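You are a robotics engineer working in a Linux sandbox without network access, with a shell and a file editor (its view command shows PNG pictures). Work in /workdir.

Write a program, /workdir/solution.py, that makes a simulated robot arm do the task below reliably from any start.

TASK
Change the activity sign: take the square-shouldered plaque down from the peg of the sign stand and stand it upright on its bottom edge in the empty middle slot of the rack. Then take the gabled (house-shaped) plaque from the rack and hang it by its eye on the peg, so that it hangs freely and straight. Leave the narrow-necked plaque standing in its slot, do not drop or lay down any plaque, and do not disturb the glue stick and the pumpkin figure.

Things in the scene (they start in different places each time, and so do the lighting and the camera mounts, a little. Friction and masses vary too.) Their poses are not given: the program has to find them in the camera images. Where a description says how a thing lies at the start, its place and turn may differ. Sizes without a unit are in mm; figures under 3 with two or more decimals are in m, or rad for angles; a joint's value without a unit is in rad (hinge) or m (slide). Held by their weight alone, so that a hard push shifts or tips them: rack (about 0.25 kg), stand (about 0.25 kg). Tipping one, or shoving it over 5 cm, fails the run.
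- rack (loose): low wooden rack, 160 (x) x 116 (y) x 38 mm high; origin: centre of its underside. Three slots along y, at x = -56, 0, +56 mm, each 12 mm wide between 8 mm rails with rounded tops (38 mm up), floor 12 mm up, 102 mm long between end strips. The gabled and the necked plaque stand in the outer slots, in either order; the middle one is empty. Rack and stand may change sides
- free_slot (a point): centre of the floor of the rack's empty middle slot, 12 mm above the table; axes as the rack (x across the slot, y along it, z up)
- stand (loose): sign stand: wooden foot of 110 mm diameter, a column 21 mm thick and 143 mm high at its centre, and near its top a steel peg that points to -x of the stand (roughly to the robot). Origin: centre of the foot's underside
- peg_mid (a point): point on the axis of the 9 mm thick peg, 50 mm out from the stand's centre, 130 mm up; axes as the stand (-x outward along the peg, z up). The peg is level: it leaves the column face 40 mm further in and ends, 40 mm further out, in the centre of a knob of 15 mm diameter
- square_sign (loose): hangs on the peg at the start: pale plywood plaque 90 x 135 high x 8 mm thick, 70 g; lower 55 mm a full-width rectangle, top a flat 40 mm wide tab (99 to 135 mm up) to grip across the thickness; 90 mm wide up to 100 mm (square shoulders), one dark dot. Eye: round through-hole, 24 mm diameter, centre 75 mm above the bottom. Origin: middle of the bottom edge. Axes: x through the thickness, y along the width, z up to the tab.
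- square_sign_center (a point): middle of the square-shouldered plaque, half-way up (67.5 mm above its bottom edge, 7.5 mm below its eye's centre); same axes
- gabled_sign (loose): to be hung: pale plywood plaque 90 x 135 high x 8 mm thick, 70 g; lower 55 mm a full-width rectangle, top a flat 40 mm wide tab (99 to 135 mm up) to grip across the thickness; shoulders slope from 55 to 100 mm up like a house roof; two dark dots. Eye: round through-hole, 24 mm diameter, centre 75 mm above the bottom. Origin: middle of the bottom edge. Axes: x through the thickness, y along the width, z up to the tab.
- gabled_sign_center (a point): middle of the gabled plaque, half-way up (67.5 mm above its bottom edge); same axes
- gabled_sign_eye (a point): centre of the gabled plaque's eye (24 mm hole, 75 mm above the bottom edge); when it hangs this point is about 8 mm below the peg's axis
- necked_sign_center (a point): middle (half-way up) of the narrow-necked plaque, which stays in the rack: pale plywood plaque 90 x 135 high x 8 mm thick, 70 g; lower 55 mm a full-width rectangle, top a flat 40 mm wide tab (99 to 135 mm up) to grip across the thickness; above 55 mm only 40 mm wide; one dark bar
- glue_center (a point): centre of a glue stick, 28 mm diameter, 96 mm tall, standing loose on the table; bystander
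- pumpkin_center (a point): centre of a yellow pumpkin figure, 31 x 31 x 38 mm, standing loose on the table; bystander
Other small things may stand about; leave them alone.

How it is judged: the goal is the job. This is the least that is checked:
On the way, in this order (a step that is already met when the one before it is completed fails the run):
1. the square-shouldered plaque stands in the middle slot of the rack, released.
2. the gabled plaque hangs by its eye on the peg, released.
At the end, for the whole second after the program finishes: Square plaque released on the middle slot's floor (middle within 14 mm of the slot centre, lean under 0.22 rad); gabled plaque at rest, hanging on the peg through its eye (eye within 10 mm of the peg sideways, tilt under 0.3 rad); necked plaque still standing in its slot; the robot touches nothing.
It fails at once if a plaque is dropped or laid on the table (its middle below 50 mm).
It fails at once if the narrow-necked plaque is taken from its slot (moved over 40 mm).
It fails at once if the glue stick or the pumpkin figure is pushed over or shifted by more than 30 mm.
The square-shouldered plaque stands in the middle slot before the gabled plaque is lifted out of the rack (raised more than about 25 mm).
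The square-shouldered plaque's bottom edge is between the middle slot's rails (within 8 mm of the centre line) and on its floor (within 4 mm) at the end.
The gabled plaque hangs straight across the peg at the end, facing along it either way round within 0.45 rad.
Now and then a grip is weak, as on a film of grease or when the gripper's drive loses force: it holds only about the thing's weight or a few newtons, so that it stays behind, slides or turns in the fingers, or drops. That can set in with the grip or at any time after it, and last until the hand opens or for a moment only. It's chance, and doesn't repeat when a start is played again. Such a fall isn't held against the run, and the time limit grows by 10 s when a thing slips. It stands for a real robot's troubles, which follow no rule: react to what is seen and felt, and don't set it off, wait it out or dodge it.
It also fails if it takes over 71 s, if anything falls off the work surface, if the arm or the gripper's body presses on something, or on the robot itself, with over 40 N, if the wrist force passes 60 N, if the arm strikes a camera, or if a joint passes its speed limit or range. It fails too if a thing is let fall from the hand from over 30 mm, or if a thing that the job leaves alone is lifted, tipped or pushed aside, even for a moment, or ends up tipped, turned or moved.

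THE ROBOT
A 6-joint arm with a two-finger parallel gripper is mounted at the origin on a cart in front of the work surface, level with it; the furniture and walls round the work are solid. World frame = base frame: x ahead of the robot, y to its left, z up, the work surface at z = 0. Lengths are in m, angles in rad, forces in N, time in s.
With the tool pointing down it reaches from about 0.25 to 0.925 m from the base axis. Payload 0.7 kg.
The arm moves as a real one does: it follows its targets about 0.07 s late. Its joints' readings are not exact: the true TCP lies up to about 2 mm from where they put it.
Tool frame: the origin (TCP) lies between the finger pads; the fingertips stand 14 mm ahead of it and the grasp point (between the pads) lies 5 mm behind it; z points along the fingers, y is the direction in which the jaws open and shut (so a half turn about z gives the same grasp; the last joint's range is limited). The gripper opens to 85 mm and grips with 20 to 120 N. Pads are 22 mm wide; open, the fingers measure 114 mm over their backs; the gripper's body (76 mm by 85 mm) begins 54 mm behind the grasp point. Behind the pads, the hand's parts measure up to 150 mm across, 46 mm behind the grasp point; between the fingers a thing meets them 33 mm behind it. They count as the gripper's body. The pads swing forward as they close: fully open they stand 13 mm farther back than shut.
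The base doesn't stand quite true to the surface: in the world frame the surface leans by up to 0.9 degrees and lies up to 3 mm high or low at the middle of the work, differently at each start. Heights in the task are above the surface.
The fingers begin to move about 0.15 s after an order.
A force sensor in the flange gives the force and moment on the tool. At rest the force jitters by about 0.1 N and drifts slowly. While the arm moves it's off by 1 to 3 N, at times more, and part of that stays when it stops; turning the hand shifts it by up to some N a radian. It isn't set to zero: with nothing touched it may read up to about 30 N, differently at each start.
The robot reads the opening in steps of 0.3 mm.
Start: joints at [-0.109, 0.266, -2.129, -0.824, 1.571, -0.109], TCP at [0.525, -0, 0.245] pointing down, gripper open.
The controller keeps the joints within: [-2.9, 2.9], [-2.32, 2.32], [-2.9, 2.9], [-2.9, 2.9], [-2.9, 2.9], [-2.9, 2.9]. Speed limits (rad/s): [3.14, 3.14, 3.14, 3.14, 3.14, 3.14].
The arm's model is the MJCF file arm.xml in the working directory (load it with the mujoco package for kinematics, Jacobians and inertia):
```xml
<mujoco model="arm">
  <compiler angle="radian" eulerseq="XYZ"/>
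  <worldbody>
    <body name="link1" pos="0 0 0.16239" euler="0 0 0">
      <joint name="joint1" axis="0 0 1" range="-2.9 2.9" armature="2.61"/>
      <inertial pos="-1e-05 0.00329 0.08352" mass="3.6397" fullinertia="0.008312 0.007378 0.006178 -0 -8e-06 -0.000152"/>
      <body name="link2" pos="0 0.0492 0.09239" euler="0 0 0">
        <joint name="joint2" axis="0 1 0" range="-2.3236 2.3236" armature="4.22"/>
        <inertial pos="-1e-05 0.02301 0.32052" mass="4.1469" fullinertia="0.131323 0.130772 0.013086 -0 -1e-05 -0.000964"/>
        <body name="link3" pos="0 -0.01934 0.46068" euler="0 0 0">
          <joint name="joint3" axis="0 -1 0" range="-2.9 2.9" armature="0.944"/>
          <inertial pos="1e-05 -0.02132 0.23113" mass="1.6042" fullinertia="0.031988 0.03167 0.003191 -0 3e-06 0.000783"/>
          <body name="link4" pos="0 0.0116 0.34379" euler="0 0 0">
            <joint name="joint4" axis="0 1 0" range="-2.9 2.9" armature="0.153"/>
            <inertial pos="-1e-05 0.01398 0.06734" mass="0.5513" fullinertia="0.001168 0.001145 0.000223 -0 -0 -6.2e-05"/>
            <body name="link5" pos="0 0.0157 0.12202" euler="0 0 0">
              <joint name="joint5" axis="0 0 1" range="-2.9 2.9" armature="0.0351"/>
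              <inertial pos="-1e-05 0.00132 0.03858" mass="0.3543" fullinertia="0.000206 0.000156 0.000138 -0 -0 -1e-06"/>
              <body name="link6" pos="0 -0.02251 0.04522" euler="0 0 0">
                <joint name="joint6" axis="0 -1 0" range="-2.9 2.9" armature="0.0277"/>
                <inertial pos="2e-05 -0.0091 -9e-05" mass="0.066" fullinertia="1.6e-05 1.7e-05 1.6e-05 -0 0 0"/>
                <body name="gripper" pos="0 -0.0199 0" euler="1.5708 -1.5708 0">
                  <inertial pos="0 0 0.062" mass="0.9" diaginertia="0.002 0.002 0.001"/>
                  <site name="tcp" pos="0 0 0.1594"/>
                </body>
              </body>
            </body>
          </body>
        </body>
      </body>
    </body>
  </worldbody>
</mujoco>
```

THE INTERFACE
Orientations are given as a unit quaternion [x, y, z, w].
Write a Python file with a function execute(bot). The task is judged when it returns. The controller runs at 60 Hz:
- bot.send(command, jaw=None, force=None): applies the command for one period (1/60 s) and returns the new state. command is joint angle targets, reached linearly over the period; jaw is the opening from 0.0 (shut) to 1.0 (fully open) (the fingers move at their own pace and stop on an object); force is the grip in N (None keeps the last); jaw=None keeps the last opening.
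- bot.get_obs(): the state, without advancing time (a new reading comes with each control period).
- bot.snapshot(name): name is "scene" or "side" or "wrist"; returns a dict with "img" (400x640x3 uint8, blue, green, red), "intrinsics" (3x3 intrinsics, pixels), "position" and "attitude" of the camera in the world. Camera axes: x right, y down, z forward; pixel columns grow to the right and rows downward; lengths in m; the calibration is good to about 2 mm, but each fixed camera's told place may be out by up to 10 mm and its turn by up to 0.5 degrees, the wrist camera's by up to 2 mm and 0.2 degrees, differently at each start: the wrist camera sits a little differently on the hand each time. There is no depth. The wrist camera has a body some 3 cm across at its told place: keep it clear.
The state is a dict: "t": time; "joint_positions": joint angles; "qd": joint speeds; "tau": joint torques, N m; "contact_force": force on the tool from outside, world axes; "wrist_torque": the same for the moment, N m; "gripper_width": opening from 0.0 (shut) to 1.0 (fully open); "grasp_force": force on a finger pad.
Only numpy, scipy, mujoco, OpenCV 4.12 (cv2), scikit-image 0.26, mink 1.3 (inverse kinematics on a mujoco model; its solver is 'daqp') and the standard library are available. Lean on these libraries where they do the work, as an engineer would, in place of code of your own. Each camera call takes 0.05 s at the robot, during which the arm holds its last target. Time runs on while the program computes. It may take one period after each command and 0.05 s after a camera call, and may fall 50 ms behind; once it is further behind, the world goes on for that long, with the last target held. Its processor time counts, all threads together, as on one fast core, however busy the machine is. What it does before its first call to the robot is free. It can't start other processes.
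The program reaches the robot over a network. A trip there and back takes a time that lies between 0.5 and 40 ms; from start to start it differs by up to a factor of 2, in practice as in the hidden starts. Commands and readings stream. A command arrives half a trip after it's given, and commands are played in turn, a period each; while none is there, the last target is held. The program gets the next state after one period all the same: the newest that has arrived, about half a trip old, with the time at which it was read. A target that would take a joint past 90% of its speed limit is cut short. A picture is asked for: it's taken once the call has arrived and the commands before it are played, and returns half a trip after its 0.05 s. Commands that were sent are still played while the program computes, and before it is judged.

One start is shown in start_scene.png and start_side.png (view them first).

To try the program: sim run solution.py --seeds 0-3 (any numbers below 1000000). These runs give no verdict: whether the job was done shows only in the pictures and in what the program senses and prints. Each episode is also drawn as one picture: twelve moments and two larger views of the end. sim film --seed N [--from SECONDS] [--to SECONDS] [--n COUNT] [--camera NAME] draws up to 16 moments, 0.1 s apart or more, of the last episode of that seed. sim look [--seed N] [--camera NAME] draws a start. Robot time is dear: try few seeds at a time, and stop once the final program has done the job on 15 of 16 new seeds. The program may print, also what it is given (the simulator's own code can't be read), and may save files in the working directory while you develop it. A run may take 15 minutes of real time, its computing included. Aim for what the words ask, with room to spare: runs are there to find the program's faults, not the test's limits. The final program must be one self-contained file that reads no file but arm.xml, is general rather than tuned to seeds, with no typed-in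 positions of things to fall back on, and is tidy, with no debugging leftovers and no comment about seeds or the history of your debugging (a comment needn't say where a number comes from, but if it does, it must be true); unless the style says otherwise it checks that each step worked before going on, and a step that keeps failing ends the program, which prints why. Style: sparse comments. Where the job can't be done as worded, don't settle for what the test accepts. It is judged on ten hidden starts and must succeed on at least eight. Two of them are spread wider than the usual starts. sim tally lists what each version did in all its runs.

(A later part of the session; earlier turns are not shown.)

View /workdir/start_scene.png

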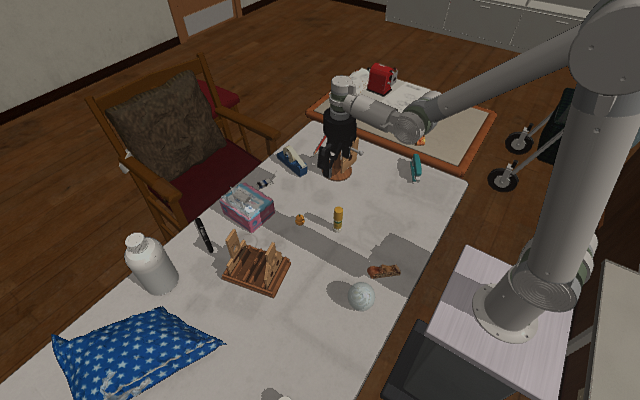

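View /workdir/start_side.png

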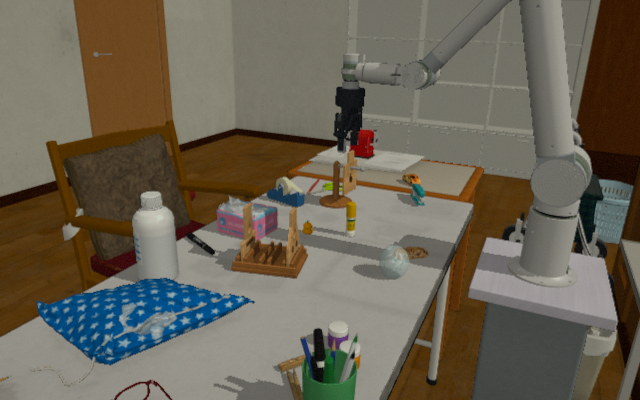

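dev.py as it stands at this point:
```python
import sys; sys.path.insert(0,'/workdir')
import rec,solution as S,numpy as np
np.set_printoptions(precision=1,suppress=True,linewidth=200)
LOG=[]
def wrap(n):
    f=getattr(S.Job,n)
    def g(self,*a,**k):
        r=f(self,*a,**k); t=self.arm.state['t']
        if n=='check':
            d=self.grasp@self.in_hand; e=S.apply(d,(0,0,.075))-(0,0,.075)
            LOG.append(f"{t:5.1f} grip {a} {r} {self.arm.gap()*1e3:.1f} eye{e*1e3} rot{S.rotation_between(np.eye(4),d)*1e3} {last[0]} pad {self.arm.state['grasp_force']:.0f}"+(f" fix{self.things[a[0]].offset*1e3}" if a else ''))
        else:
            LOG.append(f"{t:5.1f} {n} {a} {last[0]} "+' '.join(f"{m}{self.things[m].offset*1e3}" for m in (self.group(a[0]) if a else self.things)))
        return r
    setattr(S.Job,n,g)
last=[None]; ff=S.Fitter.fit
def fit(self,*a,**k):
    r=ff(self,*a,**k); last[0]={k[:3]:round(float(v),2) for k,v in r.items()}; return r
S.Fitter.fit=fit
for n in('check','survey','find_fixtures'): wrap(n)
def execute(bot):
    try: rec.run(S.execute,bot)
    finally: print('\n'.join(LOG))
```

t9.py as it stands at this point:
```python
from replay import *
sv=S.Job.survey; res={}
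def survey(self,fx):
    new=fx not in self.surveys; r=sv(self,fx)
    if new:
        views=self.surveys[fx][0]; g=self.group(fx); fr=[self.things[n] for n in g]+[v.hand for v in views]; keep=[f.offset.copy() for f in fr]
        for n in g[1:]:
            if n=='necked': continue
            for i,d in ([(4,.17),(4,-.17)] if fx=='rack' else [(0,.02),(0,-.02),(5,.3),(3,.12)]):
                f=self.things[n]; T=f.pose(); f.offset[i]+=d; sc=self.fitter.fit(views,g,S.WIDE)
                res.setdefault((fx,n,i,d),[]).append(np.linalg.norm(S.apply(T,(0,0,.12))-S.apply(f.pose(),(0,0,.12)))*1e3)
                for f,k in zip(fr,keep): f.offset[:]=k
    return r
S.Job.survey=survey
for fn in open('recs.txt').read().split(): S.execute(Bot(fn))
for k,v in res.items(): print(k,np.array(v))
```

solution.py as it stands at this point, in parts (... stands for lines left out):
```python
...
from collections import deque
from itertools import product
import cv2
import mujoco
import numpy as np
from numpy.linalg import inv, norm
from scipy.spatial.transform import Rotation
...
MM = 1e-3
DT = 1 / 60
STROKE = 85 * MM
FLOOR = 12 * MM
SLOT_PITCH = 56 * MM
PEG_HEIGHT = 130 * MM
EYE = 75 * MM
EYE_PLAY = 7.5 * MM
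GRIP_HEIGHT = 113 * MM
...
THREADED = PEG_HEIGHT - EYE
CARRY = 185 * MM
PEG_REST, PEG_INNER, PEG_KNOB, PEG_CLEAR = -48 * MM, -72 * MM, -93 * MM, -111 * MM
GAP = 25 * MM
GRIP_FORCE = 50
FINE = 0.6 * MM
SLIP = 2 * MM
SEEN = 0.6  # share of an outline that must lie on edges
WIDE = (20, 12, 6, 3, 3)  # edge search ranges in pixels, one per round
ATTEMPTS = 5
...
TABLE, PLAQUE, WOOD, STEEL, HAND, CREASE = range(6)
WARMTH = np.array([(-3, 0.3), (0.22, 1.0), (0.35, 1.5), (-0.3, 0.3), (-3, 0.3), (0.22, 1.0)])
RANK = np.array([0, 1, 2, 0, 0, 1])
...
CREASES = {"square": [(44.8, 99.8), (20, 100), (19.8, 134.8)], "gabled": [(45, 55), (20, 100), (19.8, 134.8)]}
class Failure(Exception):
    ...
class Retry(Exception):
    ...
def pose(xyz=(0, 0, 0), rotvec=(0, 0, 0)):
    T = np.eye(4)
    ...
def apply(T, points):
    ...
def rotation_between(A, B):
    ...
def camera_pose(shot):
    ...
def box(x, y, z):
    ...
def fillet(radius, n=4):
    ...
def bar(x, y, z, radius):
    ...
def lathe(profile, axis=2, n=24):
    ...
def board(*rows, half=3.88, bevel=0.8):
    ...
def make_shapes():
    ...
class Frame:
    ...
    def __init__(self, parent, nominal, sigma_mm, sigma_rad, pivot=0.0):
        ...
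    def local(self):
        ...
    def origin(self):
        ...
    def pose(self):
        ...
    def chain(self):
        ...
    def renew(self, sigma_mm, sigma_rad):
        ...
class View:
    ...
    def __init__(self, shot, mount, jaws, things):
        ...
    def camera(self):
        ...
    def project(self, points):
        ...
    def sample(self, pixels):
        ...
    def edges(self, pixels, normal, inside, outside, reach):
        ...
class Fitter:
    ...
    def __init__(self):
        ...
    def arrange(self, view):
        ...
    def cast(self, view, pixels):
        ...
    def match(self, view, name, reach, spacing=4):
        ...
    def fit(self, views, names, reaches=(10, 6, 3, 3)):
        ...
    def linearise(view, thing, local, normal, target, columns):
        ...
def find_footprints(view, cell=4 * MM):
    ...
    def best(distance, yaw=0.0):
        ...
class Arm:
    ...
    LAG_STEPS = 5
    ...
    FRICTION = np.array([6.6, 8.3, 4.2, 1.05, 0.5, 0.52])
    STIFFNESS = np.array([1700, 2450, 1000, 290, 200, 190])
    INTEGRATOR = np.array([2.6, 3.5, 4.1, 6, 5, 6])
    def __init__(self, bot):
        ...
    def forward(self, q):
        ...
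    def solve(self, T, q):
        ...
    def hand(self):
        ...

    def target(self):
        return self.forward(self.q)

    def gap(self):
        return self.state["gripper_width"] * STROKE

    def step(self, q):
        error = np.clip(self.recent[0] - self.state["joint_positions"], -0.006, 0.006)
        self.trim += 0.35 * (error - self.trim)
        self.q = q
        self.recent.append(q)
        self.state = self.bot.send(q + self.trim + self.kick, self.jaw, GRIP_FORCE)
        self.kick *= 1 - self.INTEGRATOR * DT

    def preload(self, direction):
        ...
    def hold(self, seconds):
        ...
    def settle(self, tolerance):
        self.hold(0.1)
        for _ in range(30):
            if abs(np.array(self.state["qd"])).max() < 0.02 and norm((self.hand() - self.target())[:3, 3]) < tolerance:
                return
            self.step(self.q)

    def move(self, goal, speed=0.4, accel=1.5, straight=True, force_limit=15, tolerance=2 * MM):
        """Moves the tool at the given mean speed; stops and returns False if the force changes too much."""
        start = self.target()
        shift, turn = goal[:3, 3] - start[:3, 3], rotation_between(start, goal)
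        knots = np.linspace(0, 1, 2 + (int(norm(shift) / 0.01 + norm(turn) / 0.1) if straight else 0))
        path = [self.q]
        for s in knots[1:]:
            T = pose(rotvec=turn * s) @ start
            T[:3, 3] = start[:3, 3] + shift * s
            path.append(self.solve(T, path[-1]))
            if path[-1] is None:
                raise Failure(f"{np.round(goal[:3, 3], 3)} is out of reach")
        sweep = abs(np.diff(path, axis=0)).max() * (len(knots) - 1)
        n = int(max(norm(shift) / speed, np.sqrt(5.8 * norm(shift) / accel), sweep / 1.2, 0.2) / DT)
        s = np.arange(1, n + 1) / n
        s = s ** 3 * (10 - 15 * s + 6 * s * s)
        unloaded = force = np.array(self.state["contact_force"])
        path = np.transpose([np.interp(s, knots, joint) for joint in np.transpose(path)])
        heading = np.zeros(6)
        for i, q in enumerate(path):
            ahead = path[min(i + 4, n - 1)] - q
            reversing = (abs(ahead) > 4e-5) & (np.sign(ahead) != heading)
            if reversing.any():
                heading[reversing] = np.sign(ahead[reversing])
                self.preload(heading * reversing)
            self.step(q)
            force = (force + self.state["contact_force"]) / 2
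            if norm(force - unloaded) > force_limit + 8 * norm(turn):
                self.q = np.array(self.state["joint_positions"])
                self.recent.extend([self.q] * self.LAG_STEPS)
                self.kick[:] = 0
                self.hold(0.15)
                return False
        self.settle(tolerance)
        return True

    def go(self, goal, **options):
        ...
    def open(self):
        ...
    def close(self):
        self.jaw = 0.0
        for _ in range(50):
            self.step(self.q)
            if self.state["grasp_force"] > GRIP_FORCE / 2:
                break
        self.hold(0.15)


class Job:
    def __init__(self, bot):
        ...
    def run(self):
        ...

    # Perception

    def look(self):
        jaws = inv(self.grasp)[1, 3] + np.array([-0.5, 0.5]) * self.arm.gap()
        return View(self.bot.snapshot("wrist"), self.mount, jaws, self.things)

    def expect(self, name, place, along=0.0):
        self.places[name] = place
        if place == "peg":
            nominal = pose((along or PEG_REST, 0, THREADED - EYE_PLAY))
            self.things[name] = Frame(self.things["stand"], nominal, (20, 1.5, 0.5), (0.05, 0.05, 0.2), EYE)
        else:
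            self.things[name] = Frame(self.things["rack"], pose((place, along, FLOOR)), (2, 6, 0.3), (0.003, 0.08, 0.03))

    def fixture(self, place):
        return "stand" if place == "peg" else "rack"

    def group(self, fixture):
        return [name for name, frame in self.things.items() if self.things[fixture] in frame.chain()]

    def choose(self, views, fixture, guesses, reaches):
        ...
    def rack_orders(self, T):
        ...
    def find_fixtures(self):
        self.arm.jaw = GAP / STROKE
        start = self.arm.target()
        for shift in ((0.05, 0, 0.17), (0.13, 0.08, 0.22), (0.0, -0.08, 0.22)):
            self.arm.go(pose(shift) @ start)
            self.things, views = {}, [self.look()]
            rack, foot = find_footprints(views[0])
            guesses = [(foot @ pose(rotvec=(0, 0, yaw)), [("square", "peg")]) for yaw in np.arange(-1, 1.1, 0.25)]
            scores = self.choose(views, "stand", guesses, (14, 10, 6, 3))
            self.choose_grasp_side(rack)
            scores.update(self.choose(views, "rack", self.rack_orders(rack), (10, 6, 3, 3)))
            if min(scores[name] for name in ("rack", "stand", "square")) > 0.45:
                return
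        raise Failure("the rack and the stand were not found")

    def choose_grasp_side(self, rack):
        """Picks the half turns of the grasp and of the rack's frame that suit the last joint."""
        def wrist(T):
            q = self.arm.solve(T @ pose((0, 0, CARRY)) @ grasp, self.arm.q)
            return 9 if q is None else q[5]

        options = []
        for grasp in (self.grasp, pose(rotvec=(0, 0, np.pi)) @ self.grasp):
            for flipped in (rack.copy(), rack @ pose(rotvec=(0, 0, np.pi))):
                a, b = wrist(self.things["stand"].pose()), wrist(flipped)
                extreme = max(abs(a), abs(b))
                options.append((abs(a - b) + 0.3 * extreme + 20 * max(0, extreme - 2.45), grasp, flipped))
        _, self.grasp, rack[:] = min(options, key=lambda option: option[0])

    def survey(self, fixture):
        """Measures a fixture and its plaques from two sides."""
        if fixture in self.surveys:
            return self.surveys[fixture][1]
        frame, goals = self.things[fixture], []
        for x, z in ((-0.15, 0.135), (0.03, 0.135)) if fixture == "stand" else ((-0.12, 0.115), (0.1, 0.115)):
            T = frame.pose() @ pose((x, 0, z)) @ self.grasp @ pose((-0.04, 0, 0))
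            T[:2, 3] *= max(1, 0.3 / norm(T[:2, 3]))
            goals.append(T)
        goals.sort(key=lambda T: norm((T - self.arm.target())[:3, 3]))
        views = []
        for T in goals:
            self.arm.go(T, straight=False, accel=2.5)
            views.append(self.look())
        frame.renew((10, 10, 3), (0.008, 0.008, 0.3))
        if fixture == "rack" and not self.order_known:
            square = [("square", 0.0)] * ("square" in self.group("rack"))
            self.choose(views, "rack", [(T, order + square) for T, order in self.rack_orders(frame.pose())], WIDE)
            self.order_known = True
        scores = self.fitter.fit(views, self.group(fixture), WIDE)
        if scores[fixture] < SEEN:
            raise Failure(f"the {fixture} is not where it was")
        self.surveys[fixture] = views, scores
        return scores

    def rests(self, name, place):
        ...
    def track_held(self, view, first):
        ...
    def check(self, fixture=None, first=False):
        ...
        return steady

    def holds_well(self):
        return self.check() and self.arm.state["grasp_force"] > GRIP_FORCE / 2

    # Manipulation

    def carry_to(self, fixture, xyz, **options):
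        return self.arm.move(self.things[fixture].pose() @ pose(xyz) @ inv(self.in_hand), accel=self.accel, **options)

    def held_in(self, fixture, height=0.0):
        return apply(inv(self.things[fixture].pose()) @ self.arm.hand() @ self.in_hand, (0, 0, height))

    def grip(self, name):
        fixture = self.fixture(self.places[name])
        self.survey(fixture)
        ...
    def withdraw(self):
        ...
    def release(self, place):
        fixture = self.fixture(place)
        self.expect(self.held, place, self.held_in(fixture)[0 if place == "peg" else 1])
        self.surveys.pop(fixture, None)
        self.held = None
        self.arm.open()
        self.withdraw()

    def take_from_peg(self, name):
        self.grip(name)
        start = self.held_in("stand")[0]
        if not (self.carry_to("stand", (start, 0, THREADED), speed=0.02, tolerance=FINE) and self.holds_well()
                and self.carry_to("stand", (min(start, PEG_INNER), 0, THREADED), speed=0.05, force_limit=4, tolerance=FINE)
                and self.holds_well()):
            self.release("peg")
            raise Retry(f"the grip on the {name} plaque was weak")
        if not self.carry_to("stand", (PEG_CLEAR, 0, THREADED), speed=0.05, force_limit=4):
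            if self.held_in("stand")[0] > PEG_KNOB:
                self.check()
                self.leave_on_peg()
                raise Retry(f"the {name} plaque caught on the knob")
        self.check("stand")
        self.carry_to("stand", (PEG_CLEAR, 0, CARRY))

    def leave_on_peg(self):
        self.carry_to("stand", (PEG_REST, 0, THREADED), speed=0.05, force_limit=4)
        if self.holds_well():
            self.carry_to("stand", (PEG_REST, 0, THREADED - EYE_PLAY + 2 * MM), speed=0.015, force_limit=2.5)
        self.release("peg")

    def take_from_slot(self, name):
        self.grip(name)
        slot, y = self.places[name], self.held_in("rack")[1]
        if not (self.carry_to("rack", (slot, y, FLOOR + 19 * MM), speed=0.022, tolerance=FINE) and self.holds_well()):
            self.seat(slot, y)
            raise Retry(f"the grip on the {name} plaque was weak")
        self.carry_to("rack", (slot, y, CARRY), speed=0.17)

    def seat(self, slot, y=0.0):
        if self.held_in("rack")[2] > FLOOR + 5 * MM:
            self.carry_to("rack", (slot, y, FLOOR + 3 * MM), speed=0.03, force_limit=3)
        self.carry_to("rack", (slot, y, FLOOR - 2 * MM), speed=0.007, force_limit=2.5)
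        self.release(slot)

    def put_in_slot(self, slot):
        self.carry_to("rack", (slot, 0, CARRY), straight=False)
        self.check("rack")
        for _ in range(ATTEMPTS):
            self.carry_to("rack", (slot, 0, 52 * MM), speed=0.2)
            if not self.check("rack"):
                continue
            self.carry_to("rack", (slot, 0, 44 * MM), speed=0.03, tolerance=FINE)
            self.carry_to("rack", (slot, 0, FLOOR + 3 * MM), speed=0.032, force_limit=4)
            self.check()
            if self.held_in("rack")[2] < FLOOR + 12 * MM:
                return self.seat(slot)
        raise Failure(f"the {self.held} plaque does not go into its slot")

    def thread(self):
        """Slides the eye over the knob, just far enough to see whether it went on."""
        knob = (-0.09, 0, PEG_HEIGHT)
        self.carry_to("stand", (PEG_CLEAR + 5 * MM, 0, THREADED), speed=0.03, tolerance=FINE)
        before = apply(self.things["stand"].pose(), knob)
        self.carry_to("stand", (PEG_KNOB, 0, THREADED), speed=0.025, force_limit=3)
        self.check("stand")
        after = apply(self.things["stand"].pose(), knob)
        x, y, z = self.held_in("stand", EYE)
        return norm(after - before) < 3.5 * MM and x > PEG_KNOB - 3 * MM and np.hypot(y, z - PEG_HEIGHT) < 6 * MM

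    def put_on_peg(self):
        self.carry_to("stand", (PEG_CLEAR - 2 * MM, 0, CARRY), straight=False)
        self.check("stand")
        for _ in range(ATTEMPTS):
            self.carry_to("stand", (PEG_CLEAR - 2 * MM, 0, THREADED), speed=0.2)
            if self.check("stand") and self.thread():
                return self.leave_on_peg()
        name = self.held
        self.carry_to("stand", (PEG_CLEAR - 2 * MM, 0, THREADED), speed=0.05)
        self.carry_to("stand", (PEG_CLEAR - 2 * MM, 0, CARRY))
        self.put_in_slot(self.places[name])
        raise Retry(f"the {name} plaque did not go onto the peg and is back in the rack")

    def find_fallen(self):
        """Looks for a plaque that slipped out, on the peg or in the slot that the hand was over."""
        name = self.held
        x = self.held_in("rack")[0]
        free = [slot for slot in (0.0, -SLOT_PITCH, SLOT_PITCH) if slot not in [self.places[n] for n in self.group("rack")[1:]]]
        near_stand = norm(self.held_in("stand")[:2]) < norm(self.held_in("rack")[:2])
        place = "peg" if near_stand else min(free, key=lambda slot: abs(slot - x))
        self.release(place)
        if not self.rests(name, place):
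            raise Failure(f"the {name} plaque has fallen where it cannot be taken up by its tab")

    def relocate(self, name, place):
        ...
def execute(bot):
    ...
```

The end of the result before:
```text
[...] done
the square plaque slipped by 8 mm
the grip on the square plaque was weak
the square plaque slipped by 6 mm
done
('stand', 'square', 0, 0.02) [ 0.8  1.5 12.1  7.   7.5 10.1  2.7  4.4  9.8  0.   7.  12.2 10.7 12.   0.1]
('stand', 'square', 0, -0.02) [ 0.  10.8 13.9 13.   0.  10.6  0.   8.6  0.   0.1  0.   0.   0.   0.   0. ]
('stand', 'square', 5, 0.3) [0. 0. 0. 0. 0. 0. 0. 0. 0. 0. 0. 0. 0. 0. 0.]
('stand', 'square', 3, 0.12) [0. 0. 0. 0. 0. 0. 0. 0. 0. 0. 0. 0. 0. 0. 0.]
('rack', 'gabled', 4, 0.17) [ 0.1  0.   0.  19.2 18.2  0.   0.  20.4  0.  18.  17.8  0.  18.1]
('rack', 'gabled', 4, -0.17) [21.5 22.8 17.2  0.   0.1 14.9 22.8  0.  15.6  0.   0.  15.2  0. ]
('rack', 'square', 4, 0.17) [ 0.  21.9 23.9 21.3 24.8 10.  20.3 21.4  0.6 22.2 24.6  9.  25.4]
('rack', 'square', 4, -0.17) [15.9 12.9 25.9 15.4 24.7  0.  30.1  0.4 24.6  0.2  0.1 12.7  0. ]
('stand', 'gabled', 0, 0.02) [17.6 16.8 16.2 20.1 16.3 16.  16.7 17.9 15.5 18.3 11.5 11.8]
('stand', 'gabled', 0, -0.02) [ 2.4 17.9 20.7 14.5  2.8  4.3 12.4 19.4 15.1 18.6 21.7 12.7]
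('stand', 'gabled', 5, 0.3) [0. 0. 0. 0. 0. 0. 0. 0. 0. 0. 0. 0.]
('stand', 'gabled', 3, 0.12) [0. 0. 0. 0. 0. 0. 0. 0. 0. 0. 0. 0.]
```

```bash
cd /workdir; python - <<'E'
import pickle,numpy as np
for fn in open('recs.txt').read().split():
    l,o=pickle.load(open(fn,'rb')); t=np.array([x[2]['t'] for x in l]); g=np.array([x[2]['grasp_force'] for x in l]); j=np.array([x[1] for x in l])
    c=(j==0); e=np.flatnonzero(np.diff(c.astype(int))); out=[]
    for a,b in zip(e[::2],e[1::2]):
        k=a+np.argmax(g[a:b]>25); w=np.flatnonzero(g[k:b]<40)
        out.append(f"[{t[k]:.1f}-{t[b]:.1f}"+(f" weak {t[k+w[0]]:.1f}..{t[k+w[-1]]:.1f} {g[k:b].min():.0f}N" if len(w) else '')+']')
    print(*out)
E
grep -A28 "^seed 31: " log3.txt | cut -c1-170; ls pics | grep _31
```

```text
[5.4-7.2 weak 7.1..7.2 4N] [11.9-19.8] [24.7-27.3 weak 24.9..27.3 8N] [32.1-39.2]
[5.4-13.6] [18.5-25.4]
[5.4-13.6] [18.7-25.6]
[5.6-13.9] [19.0-26.6]
[5.0-13.3] [18.1-25.4]
[5.1-13.5] [18.4-25.6]
[5.2-13.9] [19.0-26.6]
[4.9-13.7] [18.5-25.9]
[4.9-13.4] [18.6-26.4]
[5.6-14.4] [19.6-27.2]
[5.5-6.2 weak 5.7..6.1 3N] [10.8-18.4] [23.3-30.6]
[5.0-6.1 weak 5.2..6.1 1N] [10.8-19.7 weak 13.7..19.7 8N] [24.8-32.3]
seed 31: ran (36.37 s, 0.45 s of it while the program computed)
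  peaks (forces smoothed over 0.04 s; joint_speed as a share of its limit): {'wrist_N': 2.64, 'joint_speed': 0.7}
  printed:
    data/r_1799218722449.pkl
    the square plaque slipped by 8 mm
    the grip on the square plaque was weak
    the square plaque slipped by 6 mm
    done
      1.0 find_fixtures () {'rac': 0.91, 'gab': 0.84, 'nec': 0.95} stand[  -4.7    4.1   -3.     2.8   -6.1 -193.1] square[-5.  -0.2 -0.  -2.4 -7.2 -3.3] rack[  2.4  -0.8
      3.0 survey ('stand',) {'sta': 0.95, 'squ': 0.95} stand[  2.3   2.1   3.4   0.  -13.7  -8.2] square[-4.7  0.1 -0.3  0.3  1.7 -1.5]
      5.1 grip () True 7.2 eye[2.1 0.3 0.6] rot[-0.6 -2.3 -1.4] {'squ': 0.96} pad 51
      6.1 grip () False 8.0 eye[-0.1  0.5 -7.1] rot[ 7.9 -2.7 -1.8] {'squ': 0.96} pad 1
      8.8 survey ('stand',) {'sta': 0.96, 'squ': 0.97} stand[ 0.6  0.2  0.1  0.5 -2.  -0. ] square[ 0.4 -0.3 -0.3 14.3  5.   0.3]
     10.9 grip () True 7.2 eye[-0.2  0.5  0.4] rot[-2.7 -1.8 -1.6] {'squ': 0.95} pad 51
     12.0 grip () True 7.2 eye[-0.1  0.7  0.9] rot[-4.6 -1.9 -1.8] {'squ': 0.97} pad 51
     12.6 grip () True 7.2 eye[-0.1  0.7  0.9] rot[-5.2 -1.4 -1.8] {'squ': 0.97} pad 51
     13.5 grip ('stand',) True 7.2 eye[-0.1  0.8  1.1] rot[-6.7 -1.  -1.9] {'sta': 0.98} pad 51 fix[ 0.7 -0.5  0.3  0.2 -1.4  0.1]
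     15.8 grip ('rack',) False 7.8 eye[-0.1 -4.6 -1.6] rot[-102.2   -1.7   -2.2] {'rac': 0.94, 'gab': 0.94, 'nec': 0.99} pad 8 fix[ 3.3  7.1 -0.3 -0.2 -0.2 -1.9]
     16.9 grip ('rack',) True 7.8 eye[-0.1 -4.5 -1.8] rot[-101.    -2.4   -2.2] {'rac': 0.9, 'gab': 0.95, 'nec': 0.96} pad 8 fix[-0.6  1.   0.7 -0.1 -0.4  1.3]
     18.8 grip () True 7.8 eye[-0.1 -4.6 -1.9] rot[-99.9  -2.9  -2.2] {'squ': 0.92} pad 8
     22.4 survey ('rack',) {'rac': 0.94, 'gab': 0.96, 'nec': 0.97, 'squ': 0.96} rack[  0.7  -0.5   0.7  -0.1 -13.2   4.7] gabled[ 0.1 -1.   0.3  0.3 -0.   4.6] necked[ 0.
     22.4 survey ('rack',) {'rac': 0.94, 'gab': 0.96, 'nec': 0.97, 'squ': 0.96} rack[  0.7  -0.5   0.7  -0.1 -13.2   4.7] gabled[ 0.1 -1.   0.3  0.3 -0.   4.6] necked[ 0.
     22.4 survey ('rack',) {'rac': 0.94, 'gab': 0.96, 'nec': 0.97, 'squ': 0.96} rack[  0.7  -0.5   0.7  -0.1 -13.2   4.7] gabled[ 0.1 -1.   0.3  0.3 -0.   4.6] necked[ 0.
     25.0 grip () True 7.5 eye[-0.2  0.2  0.4] rot[-0.8 -1.7  0.1] {'gab': 0.92} pad 50
     25.9 grip () True 7.5 eye[-0.1  0.2  0.5] rot[-0.7 -2.4  0.2] {'gab': 0.94} pad 49
     28.4 grip ('stand',) True 7.5 eye[-0.   0.2  0.5] rot[-2.  -2.5 -0.3] {'sta': 0.97} pad 49 fix[ 0.6 -0.3 -0.2 -0.1 -0.3  2.9]
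     29.3 grip ('stand',) True 7.5 eye[-0.   0.3  0.9] rot[-5.7 -2.2 -0.6] {'sta': 0.97} pad 49 fix[-0.5  0.3  0.3  0.1 -0.7 -2.8]
     30.8 grip ('stand',) True 7.5 eye[-0.   0.2  0.7] rot[-3.7 -2.2 -0.8] {'sta': 0.99} pad 49 fix[-0.3  0.2  0.  -0.5  0.1  1.1]
     31.8 grip () True 7.5 eye[0.  0.3 0.9] rot[-5.3 -2.7 -1.1] {'gab': 0.96} pad 49
film_30_31.png
```

```bash
cd /workdir; python - <<'E'
import pickle,glob,numpy as np
from scipy.spatial.transform import Rotation as R
o=pickle.load(open(glob.glob('data/c_*')[0],'rb'))
def tri(*px):
    A=np.zeros((3,3));b=np.zeros(3)
    for s,p in zip(o,px):
        d=R.from_quat(s['attitude']).apply(np.linalg.inv(s['intrinsics'])@[*p,1]); d/=np.linalg.norm(d); M=np.eye(3)-np.outer(d,d); A+=M;b+=M@s['position']
    return np.linalg.solve(A,b).round(3)
print('bottle',tri((135,239),(151,195)),'ball',tri((362,295),(394,261)))
s=open('solution.py').read()
def rep(a,b):
    global s
    assert s.count(a)==1,(s.count(a),a)
    s=s.replace(a,b)
def between(a,b,new):
    global s
    i=s.index(a); j=s.index(b,i); s=s[:i]+new+s[j:]
rep('''force_limit=15, tolerance=2 * MM):
        """Moves the tool at the given mean speed; stops and returns False if the force changes too much."""''','''force_limit=20, mind_grip=False, tolerance=2 * MM):
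        """Moves at the given mean speed; stops and returns False on contact or, if asked, on a fading grip."""''')
rep("if norm(force - unloaded) > force_limit + 8 * norm(turn):","if norm(force - unloaded) > force_limit + 8 * norm(turn) or (mind_grip and not self.squeezing()):")
rep('''    def step(self, q):''','''    def squeezing(self):
        return self.state["grasp_force"] > GRIP_FORCE / 2

    def step(self, q):''')
rep('''            if self.state["grasp_force"] > GRIP_FORCE / 2:''','''            if self.squeezing():''')
rep('''self.check() and self.arm.state["grasp_force"] > GRIP_FORCE / 2''','''self.check() and self.arm.squeezing()''')
between("    def expect(","    def fixture(",'''    def expect(self, name, place, along=None):
        self.places[name] = place
        if place == "peg":
            x = PEG_REST if along is None else np.clip(along, -80 * MM, -20 * MM)
            nominal = pose((x, 0, THREADED - EYE_PLAY))
            self.things[name] = Frame(self.things["stand"], nominal, (20, 1.5, 0.5), (0.05, 0.05, 0.2), EYE)
        else:
            nominal = pose((place, np.clip(along or 0, -6 * MM, 6 * MM), FLOOR))
            self.things[name] = Frame(self.things["rack"], nominal, (2, 6, 0.3), (0.003, 0.08, 0.03))

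''')
rep('''            self.choose_grasp_side(rack)
''','''            self.grasp, rack = self.best_half_turns(rack)
''')
between("    def choose_grasp_side(","    def survey(",'''    def best_half_turns(self, rack):
        """The grasp and the rack's frame may each be turned half round; picks what suits the last joint."""
        def cost(option):
            grasp, frame = option
            poses = [T @ pose((0, 0, CARRY)) @ grasp for T in (self.things["stand"].pose(), frame)]
            joints = [self.arm.solve(T, self.arm.q) for T in poses]
            a, b = [9 if q is None else q[5] for q in joints]
            extreme = max(abs(a), abs(b))
            return abs(a - b) + 0.3 * extreme + 20 * max(0, extreme - 2.45)

        half = pose(rotvec=(0, 0, np.pi))
        return min(product((self.grasp, half @ self.grasp), (rack, rack @ half)), key=cost)

    def search_plaque(self, views, name):
        """Restarts a plaque's fit from other places along the peg, or other leans in its slot."""
        frame, group = self.things[name], self.group(self.fixture(self.places[name]))
        axis, unit = (0, 8 * MM) if self.places[name] == "peg" else (4, 0.05)
        results = []
        for k in (0, -1, 1, -2, 2, -3, 3):
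            frame.offset = k * unit * np.eye(6)[axis]
            results.append((self.fitter.fit(views, group, (8, 5, 3))[name], frame.offset.copy()))
            if results[-1][0] > 0.9:
                break
        frame.offset = max(results, key=lambda result: result[0])[1]

''')
rep('''        scores = self.fitter.fit(views, self.group(fixture), WIDE)
''','''        scores = self.fitter.fit(views, self.group(fixture), WIDE)
        for name in self.group(fixture)[1:]:
            if scores[name] < 0.8:
                self.search_plaque(views, name)
                scores = self.fitter.fit(views, self.group(fixture), (4, 3))
''')
rep("((-0.12, 0.115), (0.1, 0.115))","((-0.12, 0.125), (0.1, 0.125))")
between("    def carry_to(","    def held_in(",'''    def placing(self, fixture, xyz):
        return self.things[fixture].pose() @ pose(xyz) @ inv(self.in_hand)

    def carry_to(self, fixture, xyz, **options):
        self.arm.go(self.placing(fixture, xyz), accel=self.accel, **options)

    def feel_to(self, fixture, xyz, speed, force_limit, **options):
        return self.arm.move(self.placing(fixture, xyz), speed, self.accel, force_limit=force_limit, **options)

''')
between("    def take_from_peg(","    def put_on_peg(",'''    def take_from_peg(self, name):
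        self.grip(name)
        start = self.held_in("stand")[0]
        for x, speed, force_limit in ((start, 0.02, 20), (min(start, PEG_INNER), 0.05, 4)):
            arrived = self.feel_to("stand", (x, 0, THREADED), speed, force_limit, mind_grip=True, tolerance=FINE)
            if not (arrived and self.holds_well()):
                self.release("peg")
                raise Retry(f"the {name} plaque did not follow the hand along the peg")
        if not self.feel_to("stand", (PEG_CLEAR, 0, THREADED), 0.05, 4, mind_grip=True):
            if self.held_in("stand")[0] > PEG_KNOB:
                self.check()
                self.leave_on_peg()
                raise Retry(f"the {name} plaque did not come over the knob")
            self.carry_to("stand", (PEG_CLEAR, 0, THREADED), speed=0.05)
        self.check("stand")
        self.carry_to("stand", (PEG_CLEAR, 0, CARRY))

    def leave_on_peg(self):
        if not any(self.feel_to("stand", (PEG_REST, 0, THREADED), 0.05, 4) for _ in range(3)):
            raise Failure(f"the {self.held} plaque sticks on the peg")
        if self.holds_well():
            self.feel_to("stand", (PEG_REST, 0, THREADED - EYE_PLAY + 2 * MM), 0.015, 2.5)
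        self.release("peg")

    def take_from_slot(self, name):
        self.grip(name)
        slot, y = self.places[name], self.held_in("rack")[1]
        lifted = self.feel_to("rack", (slot, y, FLOOR + 19 * MM), 0.022, 20, mind_grip=True, tolerance=FINE)
        if not (lifted and self.holds_well() and self.feel_to("rack", (slot, y, CARRY), 0.17, 10, mind_grip=True)):
            self.lower_into_slot(slot, y)
            raise Retry(f"the {name} plaque did not follow the hand out of its slot")

    def lower_into_slot(self, slot, y=0.0):
        for _ in range(ATTEMPTS):
            self.check()
            height = self.held_in("rack")[2] - FLOOR
            if height < 20 * MM:
                if height > 5 * MM:
                    self.feel_to("rack", (slot, y, FLOOR + 3 * MM), 0.03, 3)
                self.feel_to("rack", (slot, y, FLOOR - 2 * MM), 0.007, 2.5)
                return self.release(slot)
            self.carry_to("rack", (slot, y, 52 * MM), speed=0.2)
            if self.check("rack"):
                self.feel_to("rack", (slot, y, 44 * MM), 0.03, 4, tolerance=FINE)
                self.feel_to("rack", (slot, y, FLOOR + 3 * MM), 0.032, 4)
        raise Failure(f"the {self.held} plaque does not go into its slot")

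    def put_in_slot(self, slot):
        self.carry_to("rack", (slot, 0, CARRY), straight=False)
        self.check("rack")
        self.lower_into_slot(slot)

    def thread(self):
        """Slides the eye over the knob, just far enough to see whether it went on."""
        knob = (-0.09, 0, PEG_HEIGHT)
        self.carry_to("stand", (PEG_CLEAR + 5 * MM, 0, THREADED), speed=0.03, tolerance=FINE)
        before = apply(self.things["stand"].pose(), knob)
        self.feel_to("stand", (PEG_KNOB, 0, THREADED), 0.025, 3)
        self.check("stand")
        after = apply(self.things["stand"].pose(), knob)
        x, y, z = self.held_in("stand", EYE)
        return norm(after - before) < 3.5 * MM and x > PEG_KNOB - 3 * MM and np.hypot(y, z - PEG_HEIGHT) < 6 * MM

''')
rep('''        x = self.held_in("rack")[0]
        free = [slot for slot in (0.0, -SLOT_PITCH, SLOT_PITCH) if slot not in [self.places[n] for n in self.group("rack")[1:]]]
        near_stand = norm(self.held_in("stand")[:2]) < norm(self.held_in("rack")[:2])
        place = "peg" if near_stand else min(free, key=lambda slot: abs(slot - x))
''','''        near_stand = norm(self.held_in("stand")[:2]) < norm(self.held_in("rack")[:2])
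        place = "peg" if near_stand else 0.0 if name == "square" else self.places[name]
''')
rep('''        return [name for name, frame in self.things.items() if self.things[fixture] in frame.chain()]''','''        """The fixture, then the plaques that rest on it."""
        return [fixture] + [name for name, frame in self.things.items() if frame.parent is self.things[fixture]]''')
open('solution.py','w').write(s)
s=open('t9.py').read()
s=s.replace("f.offset[i]+=d; sc=self.fitter.fit(views,g,S.WIDE)","nom=f.nominal; f.offset[i]+=d; f.nominal=f.local(); f.offset=np.zeros(6); sc=self.fitter.fit(views,g,S.WIDE)\n                if sc[n]<.8: self.search_plaque(views,n); self.fitter.fit(views,g,(4,3))")
s=s.replace("                for f,k in zip(fr,keep)","                f.nominal=nom\n                for f,k in zip(fr,keep)").replace(",(5,.3),(3,.12)","")
s=s.replace("    return r\n","        if fx=='rack': raise S.Failure('')\n    return r\n")
s=s.replace("S.Job.survey=survey","S.Job.survey=survey\nlo=S.Job.put_in_slot\ndef p(self,s): self.check('rack'); self.check('rack'); self.check(); self.release(s)\nS.Job.put_in_slot=p")
open('t9.py','w').write(s)
E
sed -i 's/self.release(s)$/self.arm.q=self.arm.solve(self.placing("rack",(0,0,.012)),self.arm.q); self.arm.hold(.1); self.release(s)/' t9.py; sed -n '2,10p' recs.txt > r2; cp r2 recs.txt; python t9.py | grep -v '^stopped: $'
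```

View /workdir/pics/film_30_31.png

```text
bottle [0.794 0.405 0.199] ball [0.299 0.195 0.028]
('stand', 'square', 0, 0.02) [0. 0. 0. 0. 0. 0. 0. 0. 0.]
('stand', 'square', 0, -0.02) [0.  0.  0.  0.  0.  0.  0.  0.  0.1]
('rack', 'gabled', 4, 0.17) [0.  0.  0.1 0.  0.1 0.1 0.  0.  0.1]
('rack', 'gabled', 4, -0.17) [0.1 0.  0.1 0.1 0.  0.  0.  0.1 0.1]
('rack', 'square', 4, 0.17) [0.1 0.  0.1 0.1 0.1 0.1 0.2 0.1 0.3]
('rack', 'square', 4, -0.17) [0.1 0.1 0.3 0.1 0.2 0.1 0.4 0.1 0.3]
```

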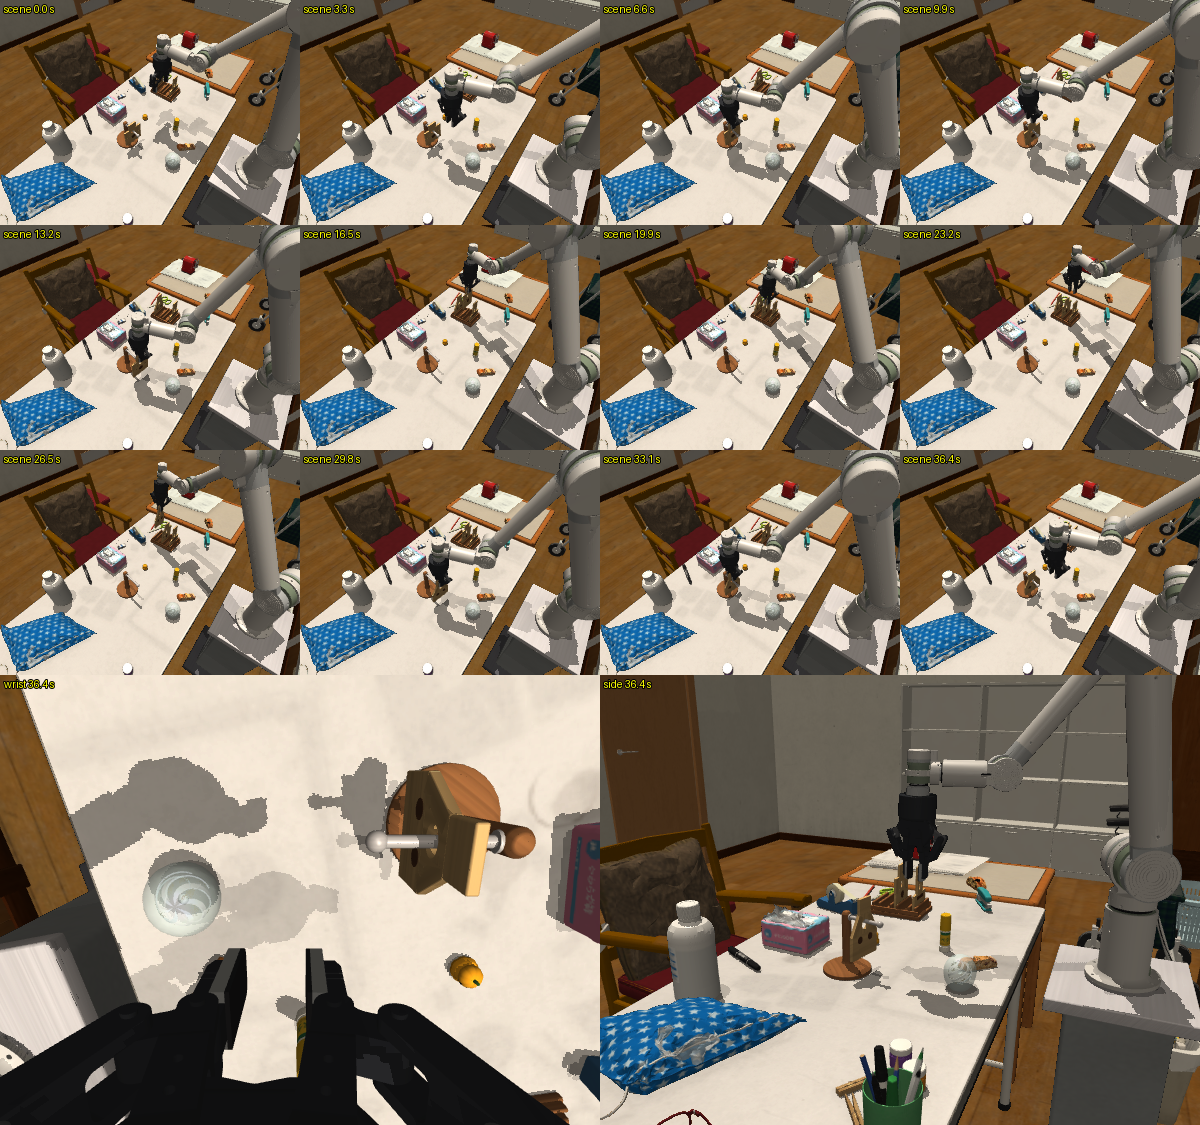

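```bash
cd /workdir; python - <<'E'
s=open('solution.py').read()
a='''        self.check("stand")
        after = apply(self.things["stand"].pose(), knob)
        x, y, z = self.held_in("stand", EYE)
        return norm(after - before) < 3.5 * MM and x > PEG_KNOB - 3 * MM and np.hypot(y, z - PEG_HEIGHT) < 6 * MM
'''
b='''        if not any(self.check("stand") for _ in range(2)):
            return False
        pushed = norm(apply(self.things["stand"].pose(), knob) - before)
        x, y, z = self.held_in("stand", EYE)
        return pushed < 3.5 * MM and x > PEG_KNOB - 3 * MM and np.hypot(y, z - PEG_HEIGHT) < 6 * MM
'''
assert a in s; open('solution.py','w').write(s.replace(a,b))
E
cat > dev_a.py <<'E'
import sys; sys.path.insert(0,'/workdir')
import dev,solution as S,numpy as np
job=[None]; oi=S.Job.__init__; done=set()
def init(self,b): job[0]=self; oi(self,b)
S.Job.__init__=init
sq=S.Arm.squeezing
def squeezing(self):
    j=job[0]
    if j.held=='square' and 1 not in done and j.held_in('stand')[0]<-.076: done.add(1); return False
    if j.held=='gabled' and 2 not in done and j.held_in('rack')[2]>.07: done.add(2); return False
    return sq(self)
S.Arm.squeezing=squeezing
th=S.Job.thread
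def thread(self):
    if 3 in done: return th(self)
    done.add(3); k=S.THREADED; S.THREADED-=.011
    r=th(self); S.THREADED=k; print('thread',r); return r
S.Job.thread=thread
execute=dev.execute
E
cat > dev_b.py <<'E'
import sys; sys.path.insert(0,'/workdir')
import dev,solution as S,numpy as np
job=[None]; oi=S.Job.__init__; done={}
def init(self,b): job[0]=self; oi(self,b)
S.Job.__init__=init
st=S.Arm.step
def step(self,q):
    j=job[0]
    if j.held=='gabled' and 1 not in done and j.held_in('rack')[2]>.04: done[1]=0
    if 1 in done and done[1]<25:
        done[1]+=1; self.jaw=.14 if done[1]<25 else 0.
    st(self,q)
S.Arm.step=step
S.Arm.squeezing=(lambda f:lambda self: f(self) or (1 in done and done[1]<25))(S.Arm.squeezing)
execute=dev.execute
E
sim run dev_a.py --seeds 40 | grep -v "survey ('rack" | cut -c1-170; sim run dev_b.py --seeds 41 | grep -v "grip (" | cut -c1-260; sim tally | tail -3
```

```text
seed 40: ran (60.98 s, 0.48 s of it while the program computed)
  peaks (forces smoothed over 0.04 s; joint_speed as a share of its limit): {'wrist_N': 5.61, 'joint_speed': 0.69}
  printed:
    data/r_1799218984275.pkl
    the square plaque did not follow the hand along the peg
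    the square plaque did not come over the knob
    the gabled plaque did not follow the hand out of its slot
    the gabled plaque did not follow the hand out of its slot
    thread False
    done
      1.0 find_fixtures () {'rac': 0.83, 'gab': 0.92, 'nec': 0.84} stand[   1.     2.    -4.3   -1.7    7.5 -107.4] square[ 6.9 -0.3 -0.  -7.1  4.7 13.9] rack[ 2.6 -1.5 -
      3.1 survey ('stand',) {'sta': 0.98, 'squ': 0.96} stand[  0.7  -3.1   0.6 -10.6  -0.6   5.1] square[ 6.3  0.1 -0.2  0.4  3.9 -0.3]
      5.3 grip () True 7.2 eye[-0.7  0.5  0.4] rot[-1.6 -0.5  1. ] {'squ': 0.89} pad 51
      8.2 survey ('stand',) {'sta': 0.97, 'squ': 0.98} stand[ 0.3  0.1  0.1 -0.1 -0.3  1.1] square[ 0.4 -0.1 -0.2  9.4  4.  -0.7]
     10.3 grip () True 7.2 eye[-0.2 -0.1 -0.2] rot[ 2.  -0.6 -0.4] {'squ': 0.86} pad 51
     11.4 grip () True 7.2 eye[-0.   0.1  0.3] rot[-0.2 -0.6 -0.5] {'squ': 0.89} pad 51
     12.1 grip () True 7.2 eye[-0.   0.1  0.2] rot[-2.3  0.1 -0.4] {'squ': 0.92} pad 51
     12.6 grip () True 7.2 eye[-0.1  0.1  0.2] rot[-2.   0.4 -0.4] {'squ': 0.93} pad 50
     13.3 grip () True 7.2 eye[-0.   0.1  0.3] rot[-0.8 -0.1 -0.5] {'squ': 0.91} pad 50
     16.5 survey ('stand',) {'sta': 0.97, 'squ': 0.95} stand[ 0.3  0.1 -0.1  0.4  0.1  0.3] square[ 0.2 -0.2 -0.2 16.6  3.8  1.4]
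     18.6 grip () True 7.5 eye[-0.   0.3  0.2] rot[-0.6 -0.1  0.1] {'squ': 0.88} pad 50
     19.6 grip () True 7.5 eye[0.  0.3 0.4] rot[ 0.2 -0.   0.1] {'squ': 0.92} pad 50
     20.2 grip () True 7.5 eye[-0.   0.4  0.5] rot[-3.6  0.7  0.1] {'squ': 0.94} pad 50
     21.1 grip ('stand',) True 7.5 eye[-0.   0.4  0.5] rot[-3.8  1.1  0. ] {'sta': 0.98} pad 50 fix[ 0.9 -0.3  0.3  0.3 -1.2 -2.8]
     23.4 grip ('rack',) True 7.5 eye[-0.   0.5  0.6] rot[-2.2  0.8 -0. ] {'rac': 0.93, 'gab': 0.87, 'nec': 0.93} pad 50 fix[ 1.6  1.3  0.2 -0.3  0.1 -1.4]
     23.4 grip () True 7.5 eye[-0.   0.5  0.6] rot[-2.4  0.6 -0.1] {'squ': 0.91} pad 50
     24.3 grip ('rack',) True 7.5 eye[0.  0.5 0.6] rot[-2.   0.2  0.3] {'rac': 0.95, 'gab': 0.92, 'nec': 0.91} pad 50 fix[-0.   0.6  0.9 -0.9  0.4 -0.3]
     26.1 grip () True 7.5 eye[0.  0.6 0.5] rot[-0.7  0.   0.7] {'squ': 0.92} pad 50
     32.0 grip () True 7.5 eye[-0.1  0.4  0.1] rot[2.8 1.1 0.8] {'gab': 0.89} pad 50
     33.0 grip () True 7.5 eye[ 0.1  0.4 -0. ] rot[ 4.6 -0.   0.9] {'gab': 0.92} pad 50
     33.6 grip () True 7.5 eye[ 0.2  0.6 -0.1] rot[-2.2 -0.5  1.1] {'gab': 0.82} pad 50
     34.2 grip ('rack',) True 7.5 eye[0.2 0.6 0.5] rot[-3.6 -0.4  1.4] {'rac': 0.94, 'nec': 0.95, 'squ': 0.99} pad 50 fix[ 0.2  0.   0.1  0.2  0.1 -0.7]
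     36.1 grip () True 7.5 eye[0.2 0.7 0.5] rot[-1.6 -0.5  1.7] {'gab': 0.93} pad 50
     41.7 grip () True 7.5 eye[0.  0.2 0.1] rot[0.2 1.6 0.8] {'gab': 0.89} pad 50
     42.2 grip () True 7.8 eye[0.2 0.4 0.3] rot[-1.8  0.6  1. ] {'gab': 0.93} pad 8
     47.8 grip () True 7.5 eye[ 0.1 -0.1 -0.2] rot[-0.   1.6  0.5] {'gab': 0.91} pad 50
     48.8 grip () True 7.5 eye[ 0.2 -0.1 -0.3] rot[2.7 0.5 0.8] {'gab': 0.92} pad 50
     51.2 grip ('stand',) True 7.5 eye[0.2 0.2 0.3] rot[-4.2  0.4  0.7] {'sta': 0.93} pad 50 fix[ 0.  -0.6 -0.3 -0.1 -0.3  0.3]
     52.1 grip ('stand',) True 7.5 eye[ 0.2 -0.2 -0.4] rot[3.8 0.4 0.8] {'sta': 0.98} pad 50 fix[-0.   0.6  0.4 -0.  -0.6  0.1]
     53.8 grip ('stand',) True 7.5 eye[0.2 0.1 0.3] rot[-5.1  0.9  0.9] {'sta': 0.97} pad 50 fix[ 8.9  0.1  0.1 -0.5 -0.2  6. ]
     54.3 grip ('stand',) True 7.5 eye[0.2 0.2 0.3] rot[-4.3  1.   0.9] {'sta': 0.97} pad 50 fix[ 0.1 -0.1  0.1 -0.1 -0.4 -1. ]
     55.3 grip ('stand',) True 7.5 eye[0.2 0.1 0.3] rot[-4.3  1.2  0.9] {'sta': 0.99} pad 50 fix[-0.2  0.1 -0.1 -0.2  0.3  0.3]
     56.3 grip () True 7.5 eye[0.3 0.2 0.7] rot[-6.7  0.9  0.8] {'gab': 0.9} pad 50
     59.5 survey ('stand',) {'sta': 0.96, 'gab': 0.94} stand[-0.4  0.2 -0.4  1.1  1.4  3.2] gabled[ 0.7 -0.2 -0.1 19.8  4.7 -1.5]
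     59.5 survey ('stand',) {'sta': 0.96, 'gab': 0.94} stand[-0.4  0.2 -0.4  1.1  1.4  3.2] gabled[ 0.7 -0.2 -0.1 19.8  4.7 -1.5]
seed 40 drawn, picture: /workdir/pics/film_31_40.png
1 run
seed 41: ran (22.17 s, 0.54 s of it while the program computed)
  peaks (forces smoothed over 0.04 s; joint_speed as a share of its limit): {'wrist_N': 5.39, 'joint_speed': 0.7}
  printed:
    data/r_1799219048333.pkl
    stopped: the gabled plaque is held but cannot be made out
      1.0 find_fixtures () {'rac': 0.87, 'gab': 0.87, 'nec': 0.96} stand[  -2.    -0.7    0.   -11.1    0.3 -215.6] square[ 3.2  0.1 -0.  -8.2 -0.1 20.4] rack[-2.1  1.6 -4.3 -4.5 -0.6 61.2] gabled[-0.2  2.3  0.  -0.1 10.1  0.7] necked[-0.9  0.1  0.  -0.2 10.6 
      3.2 survey ('stand',) {'sta': 0.96, 'squ': 0.96} stand[ 2.5  2.8  3.8 -4.  -1.7 21.1] square[ 3.5 -0.1 -0.3 -1.2  3.4  1.7]
     16.2 survey ('rack',) {'rac': 0.91, 'gab': 0.96, 'nec': 0.98, 'squ': 0.98} rack[-0.2 -0.3  0.6 -8.6 -3.2  0.8] gabled[ 0.2  2.3  0.1 -0.4  4.6 -0.6] necked[ 0.1 -0.4  0.1 -0.3  2.8 -1. ] square[ 0.6 -0.2 -0.  -0.9  6.2 -0.4]
     16.2 survey ('rack',) {'rac': 0.91, 'gab': 0.96, 'nec': 0.98, 'squ': 0.98} rack[-0.2 -0.3  0.6 -8.6 -3.2  0.8] gabled[ 0.2  2.3  0.1 -0.4  4.6 -0.6] necked[ 0.1 -0.4  0.1 -0.3  2.8 -1. ] square[ 0.6 -0.2 -0.  -0.9  6.2 -0.4]
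     16.2 survey ('rack',) {'rac': 0.91, 'gab': 0.96, 'nec': 0.98, 'squ': 0.98} rack[-0.2 -0.3  0.6 -8.6 -3.2  0.8] gabled[ 0.2  2.3  0.1 -0.4  4.6 -0.6] necked[ 0.1 -0.4  0.1 -0.3  2.8 -1. ] square[ 0.6 -0.2 -0.  -0.9  6.2 -0.4]
seed 41 drawn, picture: /workdir/pics/film_32_41.png
1 run
version 6, dev_a.py: 1 runs, on seeds 40; peak wrist force 6 N, highest fall 0 mm, largest shift of a thing to be left alone 0 mm
version 7, dev_b.py: 1 runs, on seeds 41; peak wrist force 5 N, highest fall 55 mm, largest shift of a thing to be left alone 0 mm
The program as it stands hasn't run.
```

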